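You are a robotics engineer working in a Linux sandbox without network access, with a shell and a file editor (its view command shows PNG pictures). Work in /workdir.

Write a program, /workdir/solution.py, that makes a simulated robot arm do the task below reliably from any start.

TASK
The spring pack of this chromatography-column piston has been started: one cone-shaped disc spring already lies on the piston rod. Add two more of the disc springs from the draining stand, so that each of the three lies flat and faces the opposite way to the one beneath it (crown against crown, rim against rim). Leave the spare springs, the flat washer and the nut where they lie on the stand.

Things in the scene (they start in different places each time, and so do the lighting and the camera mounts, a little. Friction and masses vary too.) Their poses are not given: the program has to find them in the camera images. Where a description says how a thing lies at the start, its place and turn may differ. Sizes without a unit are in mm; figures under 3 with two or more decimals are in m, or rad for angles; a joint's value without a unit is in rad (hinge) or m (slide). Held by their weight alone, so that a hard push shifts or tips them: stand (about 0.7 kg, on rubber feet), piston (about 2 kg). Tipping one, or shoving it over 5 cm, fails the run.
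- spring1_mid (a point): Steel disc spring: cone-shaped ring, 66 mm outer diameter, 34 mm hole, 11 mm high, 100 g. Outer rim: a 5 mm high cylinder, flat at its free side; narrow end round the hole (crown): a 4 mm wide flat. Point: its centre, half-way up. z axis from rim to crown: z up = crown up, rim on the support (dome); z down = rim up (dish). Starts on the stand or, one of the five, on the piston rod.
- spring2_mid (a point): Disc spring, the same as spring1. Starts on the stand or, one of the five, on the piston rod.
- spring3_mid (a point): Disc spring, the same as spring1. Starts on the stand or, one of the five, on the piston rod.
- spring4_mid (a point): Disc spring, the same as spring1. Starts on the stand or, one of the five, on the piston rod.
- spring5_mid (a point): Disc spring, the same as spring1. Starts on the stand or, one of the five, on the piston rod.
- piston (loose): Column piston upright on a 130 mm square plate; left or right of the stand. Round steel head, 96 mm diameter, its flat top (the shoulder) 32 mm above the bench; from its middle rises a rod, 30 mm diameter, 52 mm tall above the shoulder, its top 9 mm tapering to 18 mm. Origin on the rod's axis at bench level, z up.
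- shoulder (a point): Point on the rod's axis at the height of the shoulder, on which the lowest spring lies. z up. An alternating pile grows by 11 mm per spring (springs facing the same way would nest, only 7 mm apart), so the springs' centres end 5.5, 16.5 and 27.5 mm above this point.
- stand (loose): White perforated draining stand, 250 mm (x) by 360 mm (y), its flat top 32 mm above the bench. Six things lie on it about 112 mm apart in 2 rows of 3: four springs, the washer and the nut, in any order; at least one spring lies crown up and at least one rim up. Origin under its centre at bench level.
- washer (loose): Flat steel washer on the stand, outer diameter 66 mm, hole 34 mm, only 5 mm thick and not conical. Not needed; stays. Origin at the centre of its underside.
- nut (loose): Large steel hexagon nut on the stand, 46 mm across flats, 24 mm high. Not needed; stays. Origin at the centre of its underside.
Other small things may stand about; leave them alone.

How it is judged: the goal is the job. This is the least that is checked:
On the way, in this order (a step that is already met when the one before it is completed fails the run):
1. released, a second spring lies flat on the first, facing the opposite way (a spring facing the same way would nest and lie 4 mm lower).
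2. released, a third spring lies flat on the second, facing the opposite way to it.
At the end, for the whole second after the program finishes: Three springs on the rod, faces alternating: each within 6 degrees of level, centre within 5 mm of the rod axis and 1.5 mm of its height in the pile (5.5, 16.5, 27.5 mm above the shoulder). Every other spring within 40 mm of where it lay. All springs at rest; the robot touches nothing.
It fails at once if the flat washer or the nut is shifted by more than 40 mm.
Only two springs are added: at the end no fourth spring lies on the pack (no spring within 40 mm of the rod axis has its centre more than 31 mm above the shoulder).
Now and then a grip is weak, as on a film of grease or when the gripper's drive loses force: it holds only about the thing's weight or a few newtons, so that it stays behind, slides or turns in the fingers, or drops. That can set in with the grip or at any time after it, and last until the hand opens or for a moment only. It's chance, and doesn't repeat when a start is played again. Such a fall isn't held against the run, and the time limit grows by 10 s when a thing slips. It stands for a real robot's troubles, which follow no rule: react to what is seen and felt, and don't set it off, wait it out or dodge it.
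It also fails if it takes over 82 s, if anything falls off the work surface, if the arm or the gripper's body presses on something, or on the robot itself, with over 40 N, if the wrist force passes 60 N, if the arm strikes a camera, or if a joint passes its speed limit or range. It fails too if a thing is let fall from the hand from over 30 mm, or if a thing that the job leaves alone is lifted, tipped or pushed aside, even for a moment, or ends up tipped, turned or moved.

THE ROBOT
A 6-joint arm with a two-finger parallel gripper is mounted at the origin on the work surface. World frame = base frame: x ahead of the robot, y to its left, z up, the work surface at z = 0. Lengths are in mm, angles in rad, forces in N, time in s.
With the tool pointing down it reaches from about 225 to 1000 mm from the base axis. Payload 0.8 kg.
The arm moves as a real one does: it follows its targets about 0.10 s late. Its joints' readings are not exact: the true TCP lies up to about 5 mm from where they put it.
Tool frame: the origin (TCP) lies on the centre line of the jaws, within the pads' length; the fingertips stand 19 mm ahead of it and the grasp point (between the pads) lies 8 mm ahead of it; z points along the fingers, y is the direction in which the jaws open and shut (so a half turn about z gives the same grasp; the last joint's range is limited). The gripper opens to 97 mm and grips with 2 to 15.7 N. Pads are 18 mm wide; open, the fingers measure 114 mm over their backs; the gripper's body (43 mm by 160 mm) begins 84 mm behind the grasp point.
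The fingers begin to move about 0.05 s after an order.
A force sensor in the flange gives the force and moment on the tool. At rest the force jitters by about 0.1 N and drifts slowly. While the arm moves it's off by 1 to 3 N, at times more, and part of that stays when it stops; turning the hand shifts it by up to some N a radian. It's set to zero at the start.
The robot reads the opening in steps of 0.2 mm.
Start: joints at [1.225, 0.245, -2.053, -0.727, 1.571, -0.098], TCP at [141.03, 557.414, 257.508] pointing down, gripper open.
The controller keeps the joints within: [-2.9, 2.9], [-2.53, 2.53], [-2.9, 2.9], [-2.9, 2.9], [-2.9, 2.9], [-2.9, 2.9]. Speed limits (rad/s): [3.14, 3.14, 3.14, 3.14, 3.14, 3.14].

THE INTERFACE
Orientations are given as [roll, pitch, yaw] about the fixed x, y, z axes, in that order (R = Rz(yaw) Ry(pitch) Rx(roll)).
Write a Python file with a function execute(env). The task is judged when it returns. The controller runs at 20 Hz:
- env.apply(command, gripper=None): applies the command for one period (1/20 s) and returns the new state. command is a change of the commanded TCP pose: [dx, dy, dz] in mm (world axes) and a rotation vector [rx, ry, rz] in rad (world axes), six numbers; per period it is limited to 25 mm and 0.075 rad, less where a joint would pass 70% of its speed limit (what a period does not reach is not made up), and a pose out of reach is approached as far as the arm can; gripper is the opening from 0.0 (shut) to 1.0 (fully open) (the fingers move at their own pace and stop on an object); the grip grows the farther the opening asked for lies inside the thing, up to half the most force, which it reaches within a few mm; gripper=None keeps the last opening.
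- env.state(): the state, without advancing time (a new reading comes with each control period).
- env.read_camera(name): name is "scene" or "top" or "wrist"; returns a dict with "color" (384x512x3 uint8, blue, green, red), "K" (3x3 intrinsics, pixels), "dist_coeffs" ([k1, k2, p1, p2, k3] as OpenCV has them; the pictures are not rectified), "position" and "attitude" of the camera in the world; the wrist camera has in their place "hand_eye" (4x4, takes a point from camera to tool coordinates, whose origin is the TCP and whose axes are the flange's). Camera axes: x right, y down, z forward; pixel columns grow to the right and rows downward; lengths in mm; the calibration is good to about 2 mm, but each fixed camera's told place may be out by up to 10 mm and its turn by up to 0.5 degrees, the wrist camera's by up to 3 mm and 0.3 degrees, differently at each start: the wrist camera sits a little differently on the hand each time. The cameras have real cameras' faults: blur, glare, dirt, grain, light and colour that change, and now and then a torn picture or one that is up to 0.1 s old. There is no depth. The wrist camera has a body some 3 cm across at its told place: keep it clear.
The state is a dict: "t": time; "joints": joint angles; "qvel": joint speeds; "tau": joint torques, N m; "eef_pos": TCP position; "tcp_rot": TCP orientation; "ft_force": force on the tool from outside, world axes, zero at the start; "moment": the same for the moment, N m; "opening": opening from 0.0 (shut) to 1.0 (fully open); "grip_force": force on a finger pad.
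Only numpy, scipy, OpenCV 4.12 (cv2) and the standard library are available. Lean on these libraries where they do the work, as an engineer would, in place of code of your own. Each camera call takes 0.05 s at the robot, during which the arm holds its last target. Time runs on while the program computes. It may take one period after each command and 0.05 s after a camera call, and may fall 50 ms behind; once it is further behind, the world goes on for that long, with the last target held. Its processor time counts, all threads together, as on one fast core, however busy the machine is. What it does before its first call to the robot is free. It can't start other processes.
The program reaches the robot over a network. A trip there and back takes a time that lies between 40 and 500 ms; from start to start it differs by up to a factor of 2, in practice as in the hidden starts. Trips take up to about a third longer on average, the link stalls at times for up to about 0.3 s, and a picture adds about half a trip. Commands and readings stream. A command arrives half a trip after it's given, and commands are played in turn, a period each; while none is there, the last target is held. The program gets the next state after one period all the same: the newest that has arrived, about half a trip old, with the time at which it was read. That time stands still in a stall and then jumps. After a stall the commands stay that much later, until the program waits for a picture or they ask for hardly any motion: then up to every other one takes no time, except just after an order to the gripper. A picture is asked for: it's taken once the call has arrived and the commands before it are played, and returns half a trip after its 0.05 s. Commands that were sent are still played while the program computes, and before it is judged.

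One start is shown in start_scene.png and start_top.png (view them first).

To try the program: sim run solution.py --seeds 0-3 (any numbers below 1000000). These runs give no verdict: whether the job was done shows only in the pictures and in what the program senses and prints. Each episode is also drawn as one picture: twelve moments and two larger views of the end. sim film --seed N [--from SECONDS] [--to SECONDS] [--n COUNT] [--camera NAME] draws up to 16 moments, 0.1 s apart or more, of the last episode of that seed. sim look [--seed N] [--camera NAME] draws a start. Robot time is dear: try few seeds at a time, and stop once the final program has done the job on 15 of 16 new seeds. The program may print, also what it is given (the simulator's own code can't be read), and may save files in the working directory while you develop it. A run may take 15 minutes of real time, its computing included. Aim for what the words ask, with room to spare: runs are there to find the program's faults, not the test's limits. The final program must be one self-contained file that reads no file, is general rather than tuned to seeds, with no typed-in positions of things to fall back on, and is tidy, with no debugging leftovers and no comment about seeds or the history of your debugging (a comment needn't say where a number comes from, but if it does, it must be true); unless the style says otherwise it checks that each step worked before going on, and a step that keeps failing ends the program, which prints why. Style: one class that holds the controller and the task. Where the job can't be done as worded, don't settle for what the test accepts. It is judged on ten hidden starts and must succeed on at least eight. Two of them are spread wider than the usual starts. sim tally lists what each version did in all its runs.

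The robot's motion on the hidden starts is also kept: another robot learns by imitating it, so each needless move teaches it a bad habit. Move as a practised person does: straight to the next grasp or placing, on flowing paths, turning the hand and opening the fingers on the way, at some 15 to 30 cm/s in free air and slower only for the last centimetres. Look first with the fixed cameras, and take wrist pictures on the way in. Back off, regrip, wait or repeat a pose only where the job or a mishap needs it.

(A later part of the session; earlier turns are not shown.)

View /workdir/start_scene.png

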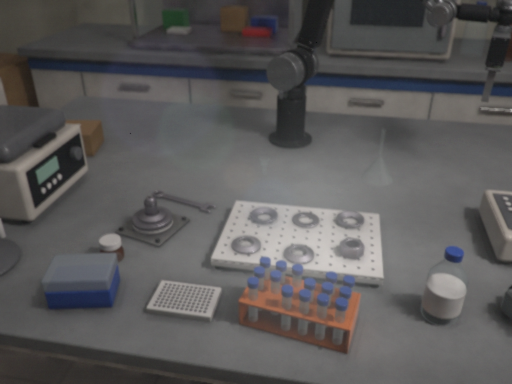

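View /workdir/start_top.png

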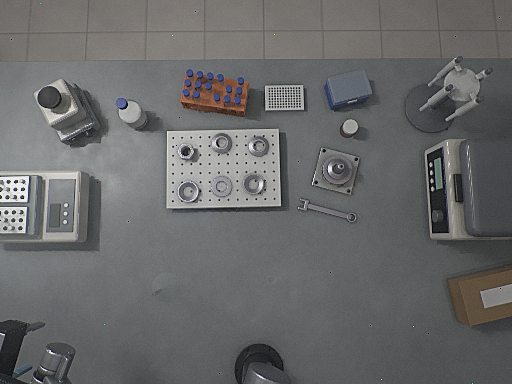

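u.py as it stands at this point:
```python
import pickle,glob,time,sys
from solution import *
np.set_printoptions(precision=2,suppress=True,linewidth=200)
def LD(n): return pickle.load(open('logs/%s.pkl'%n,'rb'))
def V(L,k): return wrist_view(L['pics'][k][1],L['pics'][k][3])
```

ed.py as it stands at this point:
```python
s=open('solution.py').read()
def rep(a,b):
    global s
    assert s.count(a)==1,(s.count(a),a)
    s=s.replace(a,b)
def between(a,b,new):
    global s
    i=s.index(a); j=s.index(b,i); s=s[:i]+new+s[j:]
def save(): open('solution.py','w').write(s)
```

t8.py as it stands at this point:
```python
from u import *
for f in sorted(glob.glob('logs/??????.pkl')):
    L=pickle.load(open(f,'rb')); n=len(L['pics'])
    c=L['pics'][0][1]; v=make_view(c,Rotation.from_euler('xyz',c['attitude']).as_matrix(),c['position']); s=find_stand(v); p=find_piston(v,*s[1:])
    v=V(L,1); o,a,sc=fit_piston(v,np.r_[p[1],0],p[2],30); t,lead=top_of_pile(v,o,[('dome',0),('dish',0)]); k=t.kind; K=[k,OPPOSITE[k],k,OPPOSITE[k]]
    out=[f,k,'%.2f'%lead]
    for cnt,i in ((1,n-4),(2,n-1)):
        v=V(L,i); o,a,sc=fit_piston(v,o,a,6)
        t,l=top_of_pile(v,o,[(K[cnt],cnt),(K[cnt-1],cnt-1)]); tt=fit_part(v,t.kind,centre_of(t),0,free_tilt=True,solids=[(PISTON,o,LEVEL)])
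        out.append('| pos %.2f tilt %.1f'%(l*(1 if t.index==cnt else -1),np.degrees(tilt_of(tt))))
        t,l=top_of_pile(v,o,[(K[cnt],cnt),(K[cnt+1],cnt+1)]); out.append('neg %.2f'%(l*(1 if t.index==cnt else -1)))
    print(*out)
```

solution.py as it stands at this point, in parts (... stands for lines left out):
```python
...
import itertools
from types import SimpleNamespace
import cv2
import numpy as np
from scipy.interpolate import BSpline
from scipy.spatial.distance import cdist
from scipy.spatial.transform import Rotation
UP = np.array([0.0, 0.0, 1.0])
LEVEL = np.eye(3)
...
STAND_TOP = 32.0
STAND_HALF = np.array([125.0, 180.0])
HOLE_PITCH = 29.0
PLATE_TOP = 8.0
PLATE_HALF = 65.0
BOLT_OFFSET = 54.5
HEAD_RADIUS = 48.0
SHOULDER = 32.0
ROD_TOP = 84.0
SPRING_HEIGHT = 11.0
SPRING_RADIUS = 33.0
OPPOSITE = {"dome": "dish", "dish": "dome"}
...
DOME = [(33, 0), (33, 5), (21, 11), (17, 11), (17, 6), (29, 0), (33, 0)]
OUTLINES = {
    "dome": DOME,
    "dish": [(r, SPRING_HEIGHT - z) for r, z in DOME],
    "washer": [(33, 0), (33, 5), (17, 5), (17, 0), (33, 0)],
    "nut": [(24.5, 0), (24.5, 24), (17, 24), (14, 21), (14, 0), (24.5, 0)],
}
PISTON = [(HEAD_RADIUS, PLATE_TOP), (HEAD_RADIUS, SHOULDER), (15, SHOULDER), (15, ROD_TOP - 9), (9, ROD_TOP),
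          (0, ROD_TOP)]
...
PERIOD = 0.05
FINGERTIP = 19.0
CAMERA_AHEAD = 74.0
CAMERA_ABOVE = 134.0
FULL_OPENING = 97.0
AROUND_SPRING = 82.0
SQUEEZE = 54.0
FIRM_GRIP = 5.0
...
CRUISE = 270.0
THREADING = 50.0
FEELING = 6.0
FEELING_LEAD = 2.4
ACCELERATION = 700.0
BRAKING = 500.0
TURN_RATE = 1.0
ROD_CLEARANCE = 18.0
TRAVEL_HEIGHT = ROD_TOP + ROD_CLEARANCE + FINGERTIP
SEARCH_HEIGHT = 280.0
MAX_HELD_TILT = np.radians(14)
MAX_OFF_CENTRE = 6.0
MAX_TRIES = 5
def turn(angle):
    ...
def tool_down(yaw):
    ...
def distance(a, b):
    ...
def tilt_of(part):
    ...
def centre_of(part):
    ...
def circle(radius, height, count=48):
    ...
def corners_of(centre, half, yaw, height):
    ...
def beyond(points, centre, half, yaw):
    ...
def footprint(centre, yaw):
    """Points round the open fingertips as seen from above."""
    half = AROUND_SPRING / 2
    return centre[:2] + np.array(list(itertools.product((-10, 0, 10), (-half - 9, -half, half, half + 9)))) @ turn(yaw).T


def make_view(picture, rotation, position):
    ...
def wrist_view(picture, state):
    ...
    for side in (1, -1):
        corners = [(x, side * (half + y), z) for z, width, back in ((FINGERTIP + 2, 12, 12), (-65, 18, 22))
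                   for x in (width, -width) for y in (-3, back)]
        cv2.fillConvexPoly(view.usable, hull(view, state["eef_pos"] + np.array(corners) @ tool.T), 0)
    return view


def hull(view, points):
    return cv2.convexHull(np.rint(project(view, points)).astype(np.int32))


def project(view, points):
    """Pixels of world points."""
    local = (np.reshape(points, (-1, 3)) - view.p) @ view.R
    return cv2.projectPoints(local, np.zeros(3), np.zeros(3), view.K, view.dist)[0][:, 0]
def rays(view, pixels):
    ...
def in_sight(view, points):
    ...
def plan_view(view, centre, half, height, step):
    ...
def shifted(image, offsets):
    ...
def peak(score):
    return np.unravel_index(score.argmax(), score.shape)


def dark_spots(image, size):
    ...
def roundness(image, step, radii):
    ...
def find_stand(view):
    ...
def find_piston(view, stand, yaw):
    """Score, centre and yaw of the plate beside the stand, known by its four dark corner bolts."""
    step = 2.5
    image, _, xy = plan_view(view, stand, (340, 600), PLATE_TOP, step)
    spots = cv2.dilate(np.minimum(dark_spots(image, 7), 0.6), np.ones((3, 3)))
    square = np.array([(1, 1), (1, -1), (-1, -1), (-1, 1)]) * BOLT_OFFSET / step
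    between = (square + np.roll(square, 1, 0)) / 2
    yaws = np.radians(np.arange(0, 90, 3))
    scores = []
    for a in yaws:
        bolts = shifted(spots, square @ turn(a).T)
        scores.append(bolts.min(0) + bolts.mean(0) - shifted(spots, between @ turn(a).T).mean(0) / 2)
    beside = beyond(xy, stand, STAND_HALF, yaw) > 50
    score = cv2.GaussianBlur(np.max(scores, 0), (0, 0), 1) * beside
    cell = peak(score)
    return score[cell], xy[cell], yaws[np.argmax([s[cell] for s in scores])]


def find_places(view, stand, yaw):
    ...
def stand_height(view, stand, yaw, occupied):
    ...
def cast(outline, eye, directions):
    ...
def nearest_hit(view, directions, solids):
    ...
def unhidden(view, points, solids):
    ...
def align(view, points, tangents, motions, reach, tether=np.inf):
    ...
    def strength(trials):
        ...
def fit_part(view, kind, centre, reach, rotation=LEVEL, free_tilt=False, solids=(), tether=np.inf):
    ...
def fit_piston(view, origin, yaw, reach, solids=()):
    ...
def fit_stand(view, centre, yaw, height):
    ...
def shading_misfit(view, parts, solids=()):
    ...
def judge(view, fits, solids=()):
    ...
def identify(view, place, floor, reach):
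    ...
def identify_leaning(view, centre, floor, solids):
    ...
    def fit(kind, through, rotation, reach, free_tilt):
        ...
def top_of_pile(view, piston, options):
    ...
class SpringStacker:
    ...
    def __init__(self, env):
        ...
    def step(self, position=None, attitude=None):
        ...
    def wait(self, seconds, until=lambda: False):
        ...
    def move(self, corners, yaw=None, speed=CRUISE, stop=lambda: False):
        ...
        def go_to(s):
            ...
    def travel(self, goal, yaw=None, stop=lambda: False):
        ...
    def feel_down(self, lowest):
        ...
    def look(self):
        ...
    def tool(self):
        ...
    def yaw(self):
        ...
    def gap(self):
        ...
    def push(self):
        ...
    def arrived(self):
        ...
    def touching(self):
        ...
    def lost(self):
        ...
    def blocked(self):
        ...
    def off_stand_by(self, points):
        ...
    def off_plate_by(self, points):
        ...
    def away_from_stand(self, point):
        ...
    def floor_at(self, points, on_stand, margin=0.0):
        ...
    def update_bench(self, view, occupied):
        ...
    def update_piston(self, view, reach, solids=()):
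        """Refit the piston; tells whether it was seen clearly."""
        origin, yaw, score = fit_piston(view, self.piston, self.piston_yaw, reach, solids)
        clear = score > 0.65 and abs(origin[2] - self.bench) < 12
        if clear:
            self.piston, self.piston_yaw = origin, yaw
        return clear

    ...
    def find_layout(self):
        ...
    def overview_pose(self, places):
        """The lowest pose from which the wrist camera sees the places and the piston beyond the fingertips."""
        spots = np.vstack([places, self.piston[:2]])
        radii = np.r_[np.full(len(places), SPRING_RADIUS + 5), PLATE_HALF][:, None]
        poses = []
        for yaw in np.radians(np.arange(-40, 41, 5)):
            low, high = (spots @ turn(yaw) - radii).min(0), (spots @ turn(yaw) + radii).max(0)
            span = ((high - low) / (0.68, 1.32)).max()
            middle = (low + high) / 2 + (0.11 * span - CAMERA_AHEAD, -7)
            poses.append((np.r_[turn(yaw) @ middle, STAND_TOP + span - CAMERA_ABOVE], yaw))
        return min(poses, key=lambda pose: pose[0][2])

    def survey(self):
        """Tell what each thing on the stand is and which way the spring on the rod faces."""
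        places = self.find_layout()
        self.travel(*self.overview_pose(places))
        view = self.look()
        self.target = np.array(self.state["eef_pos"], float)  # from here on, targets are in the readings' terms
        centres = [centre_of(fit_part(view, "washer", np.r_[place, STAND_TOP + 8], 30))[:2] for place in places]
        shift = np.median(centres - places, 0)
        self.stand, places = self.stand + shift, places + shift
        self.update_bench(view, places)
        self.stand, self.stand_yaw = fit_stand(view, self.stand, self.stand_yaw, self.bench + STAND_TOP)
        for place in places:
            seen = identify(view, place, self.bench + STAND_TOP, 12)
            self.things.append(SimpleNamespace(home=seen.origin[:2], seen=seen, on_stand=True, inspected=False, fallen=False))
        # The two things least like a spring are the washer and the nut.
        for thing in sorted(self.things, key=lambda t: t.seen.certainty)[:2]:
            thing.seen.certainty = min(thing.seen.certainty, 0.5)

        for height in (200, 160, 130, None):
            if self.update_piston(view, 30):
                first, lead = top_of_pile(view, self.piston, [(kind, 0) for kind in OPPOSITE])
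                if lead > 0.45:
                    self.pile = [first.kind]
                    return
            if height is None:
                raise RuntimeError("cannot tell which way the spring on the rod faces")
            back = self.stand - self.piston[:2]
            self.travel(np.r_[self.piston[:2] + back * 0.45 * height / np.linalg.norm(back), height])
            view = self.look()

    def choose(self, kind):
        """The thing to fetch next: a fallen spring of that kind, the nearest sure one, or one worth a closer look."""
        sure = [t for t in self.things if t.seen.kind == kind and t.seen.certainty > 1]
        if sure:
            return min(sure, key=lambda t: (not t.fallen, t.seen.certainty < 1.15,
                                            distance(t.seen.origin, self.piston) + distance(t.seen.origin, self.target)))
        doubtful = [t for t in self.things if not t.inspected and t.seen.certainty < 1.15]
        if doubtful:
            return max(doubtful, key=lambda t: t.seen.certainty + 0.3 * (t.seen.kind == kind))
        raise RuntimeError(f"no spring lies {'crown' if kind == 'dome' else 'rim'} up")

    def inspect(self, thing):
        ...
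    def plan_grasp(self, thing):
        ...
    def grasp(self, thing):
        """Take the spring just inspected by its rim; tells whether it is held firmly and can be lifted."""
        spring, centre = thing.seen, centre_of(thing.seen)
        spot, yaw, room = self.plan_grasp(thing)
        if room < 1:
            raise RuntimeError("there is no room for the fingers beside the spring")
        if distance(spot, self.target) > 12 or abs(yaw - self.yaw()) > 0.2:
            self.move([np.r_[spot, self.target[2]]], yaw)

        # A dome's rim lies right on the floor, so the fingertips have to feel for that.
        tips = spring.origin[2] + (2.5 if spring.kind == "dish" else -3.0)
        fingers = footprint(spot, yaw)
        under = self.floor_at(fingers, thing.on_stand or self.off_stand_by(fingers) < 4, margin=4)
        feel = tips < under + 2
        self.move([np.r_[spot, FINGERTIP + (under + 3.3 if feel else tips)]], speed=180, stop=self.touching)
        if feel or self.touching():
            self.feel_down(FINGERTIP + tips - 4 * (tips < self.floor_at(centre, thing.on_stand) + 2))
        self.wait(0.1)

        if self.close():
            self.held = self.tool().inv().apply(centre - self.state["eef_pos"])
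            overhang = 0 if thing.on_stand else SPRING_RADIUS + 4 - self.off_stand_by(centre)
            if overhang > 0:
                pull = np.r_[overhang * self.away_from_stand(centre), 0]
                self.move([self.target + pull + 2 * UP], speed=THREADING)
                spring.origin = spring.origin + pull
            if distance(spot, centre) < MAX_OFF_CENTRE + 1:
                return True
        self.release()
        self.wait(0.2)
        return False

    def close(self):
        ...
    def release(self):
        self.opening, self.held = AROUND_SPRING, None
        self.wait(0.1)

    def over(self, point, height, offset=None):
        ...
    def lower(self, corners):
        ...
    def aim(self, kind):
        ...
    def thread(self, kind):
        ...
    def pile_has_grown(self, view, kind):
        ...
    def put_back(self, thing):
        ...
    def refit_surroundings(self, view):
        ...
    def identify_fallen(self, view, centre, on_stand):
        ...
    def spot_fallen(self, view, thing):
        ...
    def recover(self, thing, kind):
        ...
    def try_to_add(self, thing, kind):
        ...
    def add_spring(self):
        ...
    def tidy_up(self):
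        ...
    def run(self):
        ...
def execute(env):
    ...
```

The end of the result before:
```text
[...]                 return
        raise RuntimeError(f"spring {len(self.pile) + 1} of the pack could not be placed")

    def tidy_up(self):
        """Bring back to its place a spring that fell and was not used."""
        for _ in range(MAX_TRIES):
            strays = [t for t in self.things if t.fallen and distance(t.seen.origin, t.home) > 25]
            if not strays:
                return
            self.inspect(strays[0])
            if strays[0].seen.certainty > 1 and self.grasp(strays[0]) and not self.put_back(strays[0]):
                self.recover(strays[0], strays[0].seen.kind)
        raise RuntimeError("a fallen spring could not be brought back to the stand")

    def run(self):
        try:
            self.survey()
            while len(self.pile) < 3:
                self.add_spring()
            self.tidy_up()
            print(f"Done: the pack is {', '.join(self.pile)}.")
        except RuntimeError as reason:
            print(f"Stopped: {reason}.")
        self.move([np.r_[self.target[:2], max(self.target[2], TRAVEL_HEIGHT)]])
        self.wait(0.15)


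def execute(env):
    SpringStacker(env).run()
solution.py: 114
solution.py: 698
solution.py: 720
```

```bash
cd /workdir; python3 -c "
from u import *
L=LD(339740); ims=[p[1]['color'] for p in L['pics'][0:4]]
cv2.imwrite('m.png',cv2.resize(np.vstack([np.hstack(ims[i:i+2]) for i in (0,2)]),None,fx=1.5,fy=1.5))
c=L['pics'][0][1]; v=make_view(c,Rotation.from_euler('xyz',c['attitude']).as_matrix(),c['position']); s=find_stand(v); p=find_piston(v,*s[1:]); print(s,p)
for k in (1,2,3): print(L['pics'][k][3]['t'],L['pics'][k][3]['eef_pos'],fit_piston(V(L,k),np.r_[p[1],0],p[2],30))
"
```

View /workdir/m.png

```text
(np.float32(1.0039052), array([ 512., -284.]), np.float64(-0.03490658503988659)) (np.float32(1.1382334), array([512.,  71.]), np.float64(0.2617993877991494))
5.4917 [ 485.48 -156.26  325.59] (array([525.35,  73.89,   0.73]), np.float64(0.2654856555048718), 0.4408549964427948)
7.4917 [515.64 -19.32 200.07] (array([524.76,  73.62,   3.84]), np.float64(0.277385668534034), 0.514375627040863)
8.7667 [514.58  -1.   159.41] (array([519.3 ,  77.2 ,   0.07]), np.float64(0.34272398240428337), 0.9117441773414612)
```

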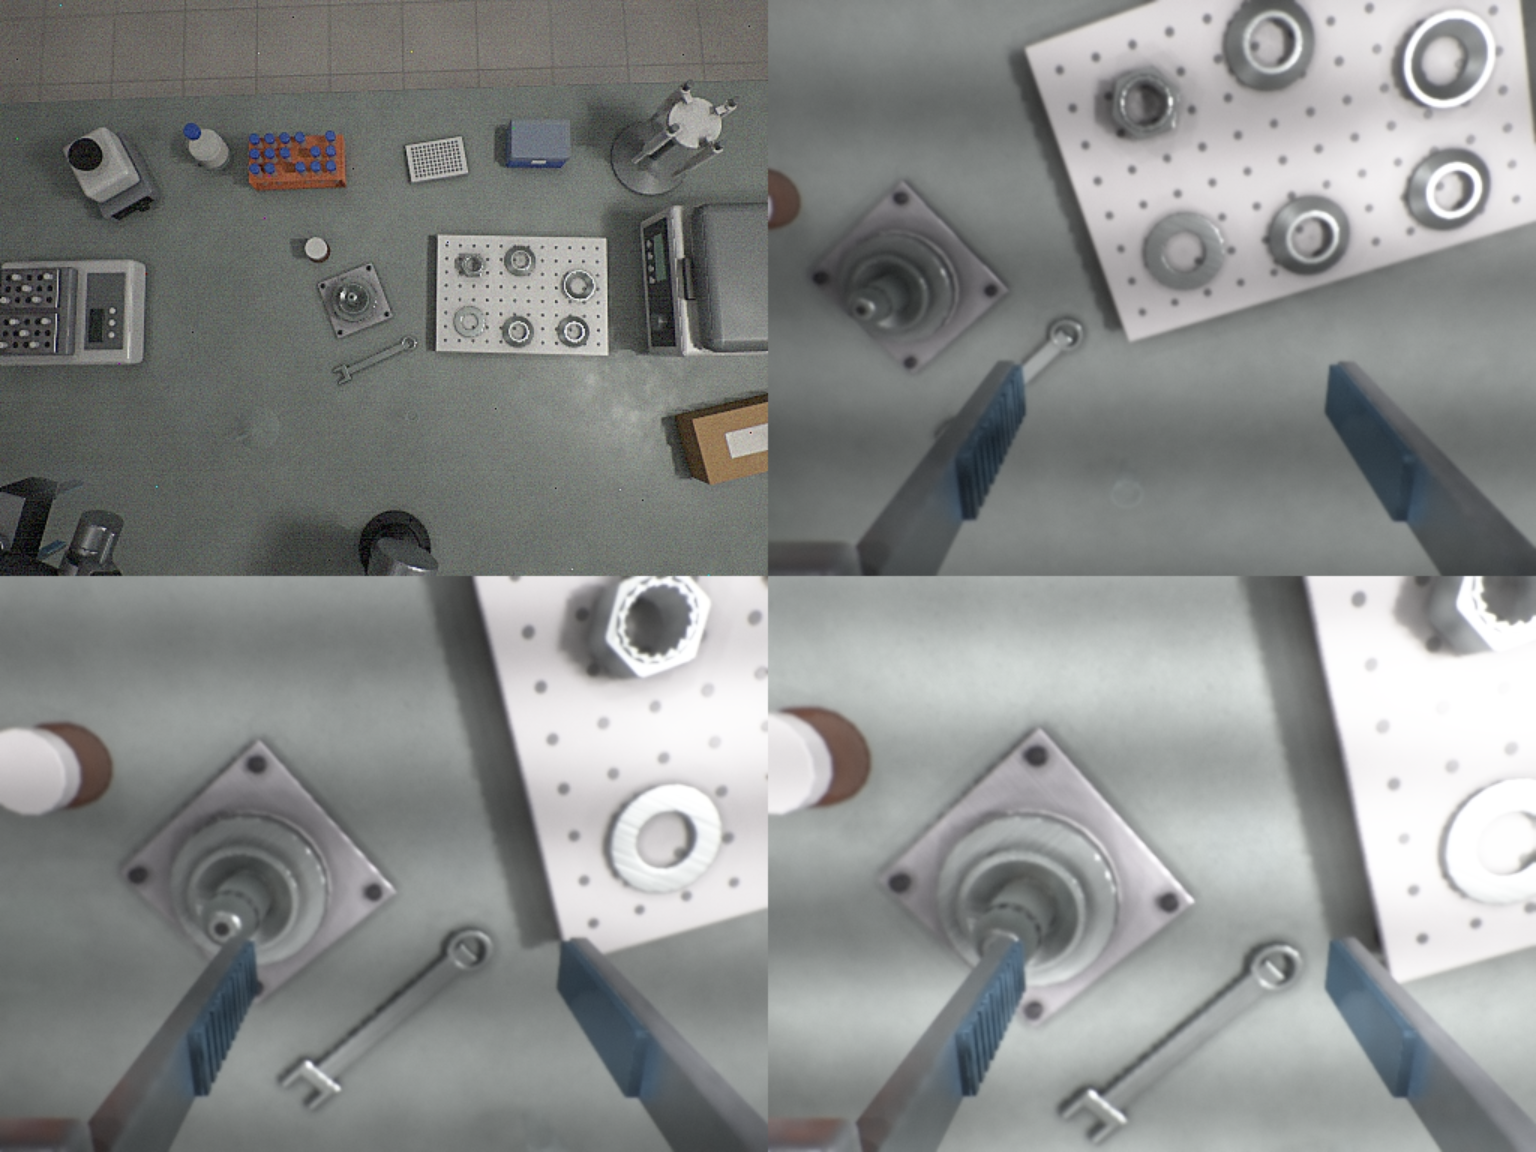

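```bash
cd /workdir; python3 - <<'E'
from ed import *
rep("""    return score[cell], xy[cell], yaws[np.argmax([s[cell] for s in scores])]
""","""    weights = np.clip(np.array([s[cell] for s in scores]), 0, None) ** 4
    return score[cell], xy[cell], np.angle(weights @ np.exp(4j * yaws)) / 4
""")
rep("""        origin, yaw, score = fit_piston(view, self.piston, self.piston_yaw, reach, solids)
        clear =""","""        fits = [fit_piston(view, self.piston, self.piston_yaw, reach, solids)]
        if fits[0][2] < 0.85:
            start = np.r_[self.piston[:2], self.bench]
            fits += [fit_piston(view, start, self.piston_yaw + twist, reach, solids) for twist in (-0.07, 0.07)]
        origin, yaw, score = max(fits, key=lambda fit: fit[2])
        clear =""")
between("        # The two things least like","    def choose",'''        # The two things least like a spring are the washer and the nut.
        for thing in sorted(self.things, key=lambda t: t.seen.certainty)[:2]:
            thing.seen.certainty = min(thing.seen.certainty, 0.5)
        self.pile = [self.first_spring(view)]

    def first_spring(self, view):
        """Which way the spring on the rod faces, from the view or, if that leaves doubt, from closer ones."""
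        heights = [200, 165, 135]
        while True:
            if self.update_piston(view, 30):
                spring, lead = top_of_pile(view, self.piston, [(kind, 0) for kind in OPPOSITE])
                if lead > 0.45:
                    return spring.kind
            if not heights:
                raise RuntimeError("cannot tell which way the spring on the rod faces")
            height, back = heights.pop(0), self.stand - self.piston[:2]
            spot = self.piston[:2] + 0.45 * height * back / np.linalg.norm(back) - 35 * turn(self.yaw())[:, 0]
            self.travel(np.r_[spot, height])
            view = self.look()

''')
rep("""            self.things.append(SimpleNamespace(home=seen.origin[:2], seen=seen, on_stand=True, inspected=False, fallen=False))
""","""            self.things.append(SimpleNamespace(home=seen.origin[:2], seen=seen, on_stand=True, inspected=False,
                                               fallen=False))
""")
rep("""            return min(sure, key=lambda t: (not t.fallen, t.seen.certainty < 1.15,
                                            distance(t.seen.origin, self.piston) + distance(t.seen.origin, self.target)))
""","""            return min(sure, key=lambda t: (not t.fallen, t.seen.certainty < 1.15,
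                                            sum(distance(t.seen.origin, end) for end in (self.target, self.piston))))
""")
rep("""    return centre[:2] + np.array(list(itertools.product((-10, 0, 10), (-half - 9, -half, half, half + 9)))) @ turn(yaw).T
""","""    local = list(itertools.product((-10, 0, 10), (-half - 9, -half, half, half + 9)))
    return centre[:2] + local @ turn(yaw).T
""")
rep("""def hull(view, points):
""","""def hull(view, points):
    \"\"\"Convex outline of world points in the picture.\"\"\"
""")
rep("""            span = ((high - low) / (0.68, 1.32)).max()
""","""            # Per mm of camera height the free part of the picture covers 0.68 by 1.32 mm, centred 0.11 mm back.
            span = ((high - low) / (0.68, 1.32)).max()
""")
rep("""        self.wait(0.1)

        if self.close():""","""        self.wait(0.1)

        # A spring under the stand's overhang is pulled out first; if held far off centre, it is then let go again.
        if self.close():""")
rep("    return np.unravel_index(score.argmax(), score.shape)","    \"\"\"Cell of the highest score.\"\"\"\n    return np.unravel_index(score.argmax(), score.shape)")
save()
E
cat > t9.py <<'E'
from u import *
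seen=set()
for f in sorted(glob.glob('logs/??????.pkl')):
    if f[5:8] in seen: continue
    seen.add(f[5:8]); L=pickle.load(open(f,'rb'))
    c=L['pics'][0][1]; v=make_view(c,Rotation.from_euler('xyz',c['attitude']).as_matrix(),c['position']); s=find_stand(v); p=find_piston(v,*s[1:])
    o,a,sc=fit_piston(V(L,1),np.r_[p[1],0],p[2],30); print(f,'%.2f %.2f'%(s[0],p[0]),o[:2]-p[1],'%.3f %.2f'%(a-p[2],sc),'%.2f'%top_of_pile(V(L,1),o,[('dome',0),('dish',0)])[1])
E
python3 t9.py; awk 'length>120{print FILENAME": "FNR}' solution.py; cat solution.py harness.py > dev.py;  sim run dev.py --seeds 16-19 | grep -v -e fit_piston -e drawn
```

```text
logs/202358.pkl 1.05 1.16 [ 5.54 -3.95] 0.000 1.22 1.68
logs/210958.pkl 1.05 1.13 [ 6.15 -8.71] -0.007 1.22 1.39
logs/339740.pkl 1.00 1.14 [7.35 5.12] 0.026 0.87 0.96
logs/346959.pkl 1.02 1.09 [-10.8 -12.5] -0.000 1.44 0.93
logs/681246.pkl 1.03 1.13 [-6.65 -6.19] 0.008 1.29 0.92
logs/695299.pkl 0.93 0.70 [10.59 -3.  ] -0.011 1.17 1.05
logs/725145.pkl 1.04 1.15 [5.4  4.42] 0.009 1.17 1.07
logs/911952.pkl 1.04 1.10 [ 4.41 -6.87] 0.015 1.18 1.48
logs/934063.pkl 1.10 1.06 [ 6.07 -4.96] -0.002 1.36 0.66
seed 16: ran (27.81 s, 0.81 s of it while the program computed)
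  peaks (forces smoothed over 0.04 s; joint_speed as a share of its limit): {'wrist_N': 19.63, 'joint_speed': 0.22}
  printed:
        identify dome c=1.33 s=1.68 [ 443.1 -384.7   43.9] tilt 0
        identify dome c=1.52 s=1.55 [ 445.2 -269.9   43.9] tilt 0
        identify dome c=0.97 s=0.71 [ 469.5 -166.4   43.9] tilt 0
        identify dish c=1.30 s=1.62 [ 539.1 -400.5   43.9] tilt 0
        identify dome c=1.48 s=1.53 [ 594.6 -280.8   43.9] tilt 0
        identify dish c=0.74 s=0.77 [ 587.1 -176.6   43.9] tilt 0
        top_of_pile dish 0 lead 0.92 s=0.79 [-0.3 -1.3]
        identify dome c=1.13 s=0.98 [ 443.3 -269.9   42.2] tilt 0
      10.5 grasp True held [ 0.3 -0.9 12.1] gap 67.2 gf 5.3 push [-0.6 -2.  10. ] bench 4.7 yaw -0.35
      13.3 aim [ -1.1   0.4 -12.1] tool [-1.2 -0.  12.1]
      14.9 thread True push [-0.3  1.1  0. ] dz 1.4
        top_of_pile dome 1 lead 1.51 s=1.04 [1.2 0.4]
        identify dish c=1.43 s=0.90 [ 535.1 -400.6   42. ] tilt 0
      20.1 grasp True held [-0.4 -0.1 15.8] gap 65.2 gf 7.9 push [ 0.6 -0.4  0.3] bench 4.5 yaw -0.35
      23.4 aim [ -0.7  -0.  -15.8] tool [-0.7  0.3 15.8]
      24.8 thread True push [-0.3  0.8 -0. ] dz 0.1
        top_of_pile dish 2 lead 0.71 s=0.70 [ 2.3 -0.6]
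    Done: the pack is dish, dome, dish.
    /workdir/logs/339881.pkl
    seg peak [20.8, 2.7, 2.7, 3.3, 2.1, 1.3] weak [20.1]
seed 17: ran (23.93 s, 0.53 s of it while the program computed)
  peaks (forces smoothed over 0.04 s; joint_speed as a share of its limit): {'wrist_N': 17.15, 'joint_speed': 0.22}
  printed:
        identify dome c=1.47 s=1.00 [462.8  30.8  43.4] tilt 0
        identify dish c=0.55 s=0.69 [491.8 172.1  43.4] tilt 0
        identify dish c=1.18 s=1.29 [492.5 263.2  43.4] tilt 0
        identify dish c=1.61 s=0.84 [558.7  35.8  43.4] tilt 0
        identify dome c=1.14 s=0.96 [612.5 158.9  43.4] tilt 0
        identify dish c=1.29 s=1.15 [587.  257.4  43.4] tilt 0
        top_of_pile dome 0 lead 1.78 s=1.06 [0.  1.3]
        identify dish c=1.43 s=1.04 [555.5  37.7  42.3] tilt 0
      7.8 grasp True held [-1.3 -1.3 16. ] gap 65.0 gf 8.9 push [-0.1 -2.6 -0.1] bench 4.8 yaw -0.35
      10.1 aim [ -1.5   0.6 -16. ] tool [-1.7 -0.1 16. ]
      11.7 thread True push [-1.5 -0.5 -0.1] dz 0.4
        top_of_pile dish 1 lead 0.90 s=0.95 [ 1.5 -0.7]
        identify dome c=1.20 s=1.16 [461.3  31.2  43. ] tilt 0
      17.4 grasp True held [ 1.4  0.2 11.3] gap 65.2 gf 8.0 push [1.8 2.3 1.4] bench 5.5 yaw -0.35
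      19.6 aim [  0.9  -0.  -11.3] tool [ 0.8 -0.3 11.3]
      21.0 thread True push [-0.1 -0.7  0.5] dz 0.5
        top_of_pile dome 2 lead 1.08 s=0.86 [ 1.4 -1. ]
    Done: the pack is dome, dish, dome.
    /workdir/logs/554897.pkl
    seg peak [5.0, 2.6, 3.4, 17.5, 2.8, 1.3] weak [17.3]
seed 18: ran (26.71 s, 0.93 s of it while the program computed)
  peaks (forces smoothed over 0.04 s; joint_speed as a share of its limit): {'wrist_N': 18.2, 'joint_speed': 0.22}
  printed:
        identify dish c=1.58 s=0.72 [ 444.8 -213.6   43.2] tilt 0
        identify dome c=0.74 s=0.52 [ 457.7 -114.    43.2] tilt 0
        identify dome c=0.73 s=0.60 [460.1  -8.6  43.2] tilt 0
        identify dome c=1.44 s=0.67 [ 547.5 -248.    43.2] tilt 0
        identify dome c=1.52 s=0.77 [ 558.7 -136.1   43.2] tilt 0
        identify dome c=1.82 s=1.01 [549.9 -23.6  43.2] tilt 0
        top_of_pile dish 0 lead 0.87 s=0.75 [ 0.1 -0.9]
        identify dome c=1.69 s=1.23 [547.6 -23.7  42.6] tilt 0
      10.1 grasp True held [-0.2 -0.1 11.9] gap 65.2 gf 9.6 push [ 0.   0.9 11.7] bench 5.1 yaw -0.17
      12.5 aim [ -1.   -0.8 -11.9] tool [-0.9  0.9 11.9]
      14.2 thread True push [-0.  -0.8 -0.5] dz 0.6
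        top_of_pile dome 1 lead 2.14 s=1.13 [1.5 0.1]
        identify dish c=1.03 s=0.90 [ 439.6 -214.7   42.6] tilt 0
      19.2 grasp True held [-0.8 -0.3 16.1] gap 65.2 gf 7.9 push [0.7 0.2 0.3] bench 5.1 yaw -0.17
      22.3 aim [ -1.   -1.  -16.1] tool [-0.8  1.2 16.1]
      23.7 thread True push [0.2 0.1 0.8] dz 0.5
        top_of_pile dish 2 lead 0.53 s=0.82 [1.  1.3]
    Done: the pack is dish, dome, dish.
    /workdir/logs/484895.pkl
    seg peak [19.0, 2.5, 2.6, 4.2, 3.4, 2.2] weak []
seed 19: ran (25.47 s, 0.46 s of it while the program computed)
  peaks (forces smoothed over 0.04 s; joint_speed as a share of its limit): {'wrist_N': 17.43, 'joint_speed': 0.22}
  printed:
        identify dish c=0.72 s=0.71 [ 544.7 -191.3   41. ] tilt 0
        identify dome c=0.74 s=0.83 [560.  -70.9  41. ] tilt 0
        identify dome c=1.56 s=0.96 [587.4  53.2  41. ] tilt 0
        identify dome c=1.55 s=1.88 [ 666.4 -218.4   41. ] tilt 0
        identify dish c=1.64 s=1.23 [669.6 -79.7  41. ] tilt 0
        identify dome c=1.37 s=0.99 [678.9  34.3  41. ] tilt 0
        top_of_pile dish 0 lead 0.83 s=0.78 [-1.2 -0.5]
        identify dome c=1.30 s=0.98 [584.7  53.7  40.8] tilt 0
      9.5 grasp True held [ 0.2  1.1 13.9] gap 65.2 gf 8.3 push [0.8 2.  7.6] bench 3.3 yaw -0.26
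      11.8 aim [ -0.4   1.3 -13.8] tool [-0.8 -1.2 13.8]
      13.5 thread True push [ 0.1  0.8 -0.1] dz 0.9
        top_of_pile dome 1 lead 1.47 s=1.02 [1.  0.3]
        identify dish c=1.43 s=0.86 [667.1 -79.3  40.6] tilt 0
      18.3 grasp True held [-0.4  0.2 15.8] gap 65.2 gf 7.9 push [ 0.2 -0.7 -0.1] bench 3.1 yaw -0.26
      21.1 aim [ -1.4   1.8 -15.8] tool [-1.8 -1.4 15.8]
      22.5 thread True push [-0.2  0.2 -0.9] dz 1.4
        top_of_pile dish 2 lead 0.89 s=0.76 [ 1.6 -0.6]
    Done: the pack is dish, dome, dish.
    /workdir/logs/764884.pkl
    seg peak [17.8, 3.4, 3.1, 3.6, 1.4, 1.7] weak []
4 run
```

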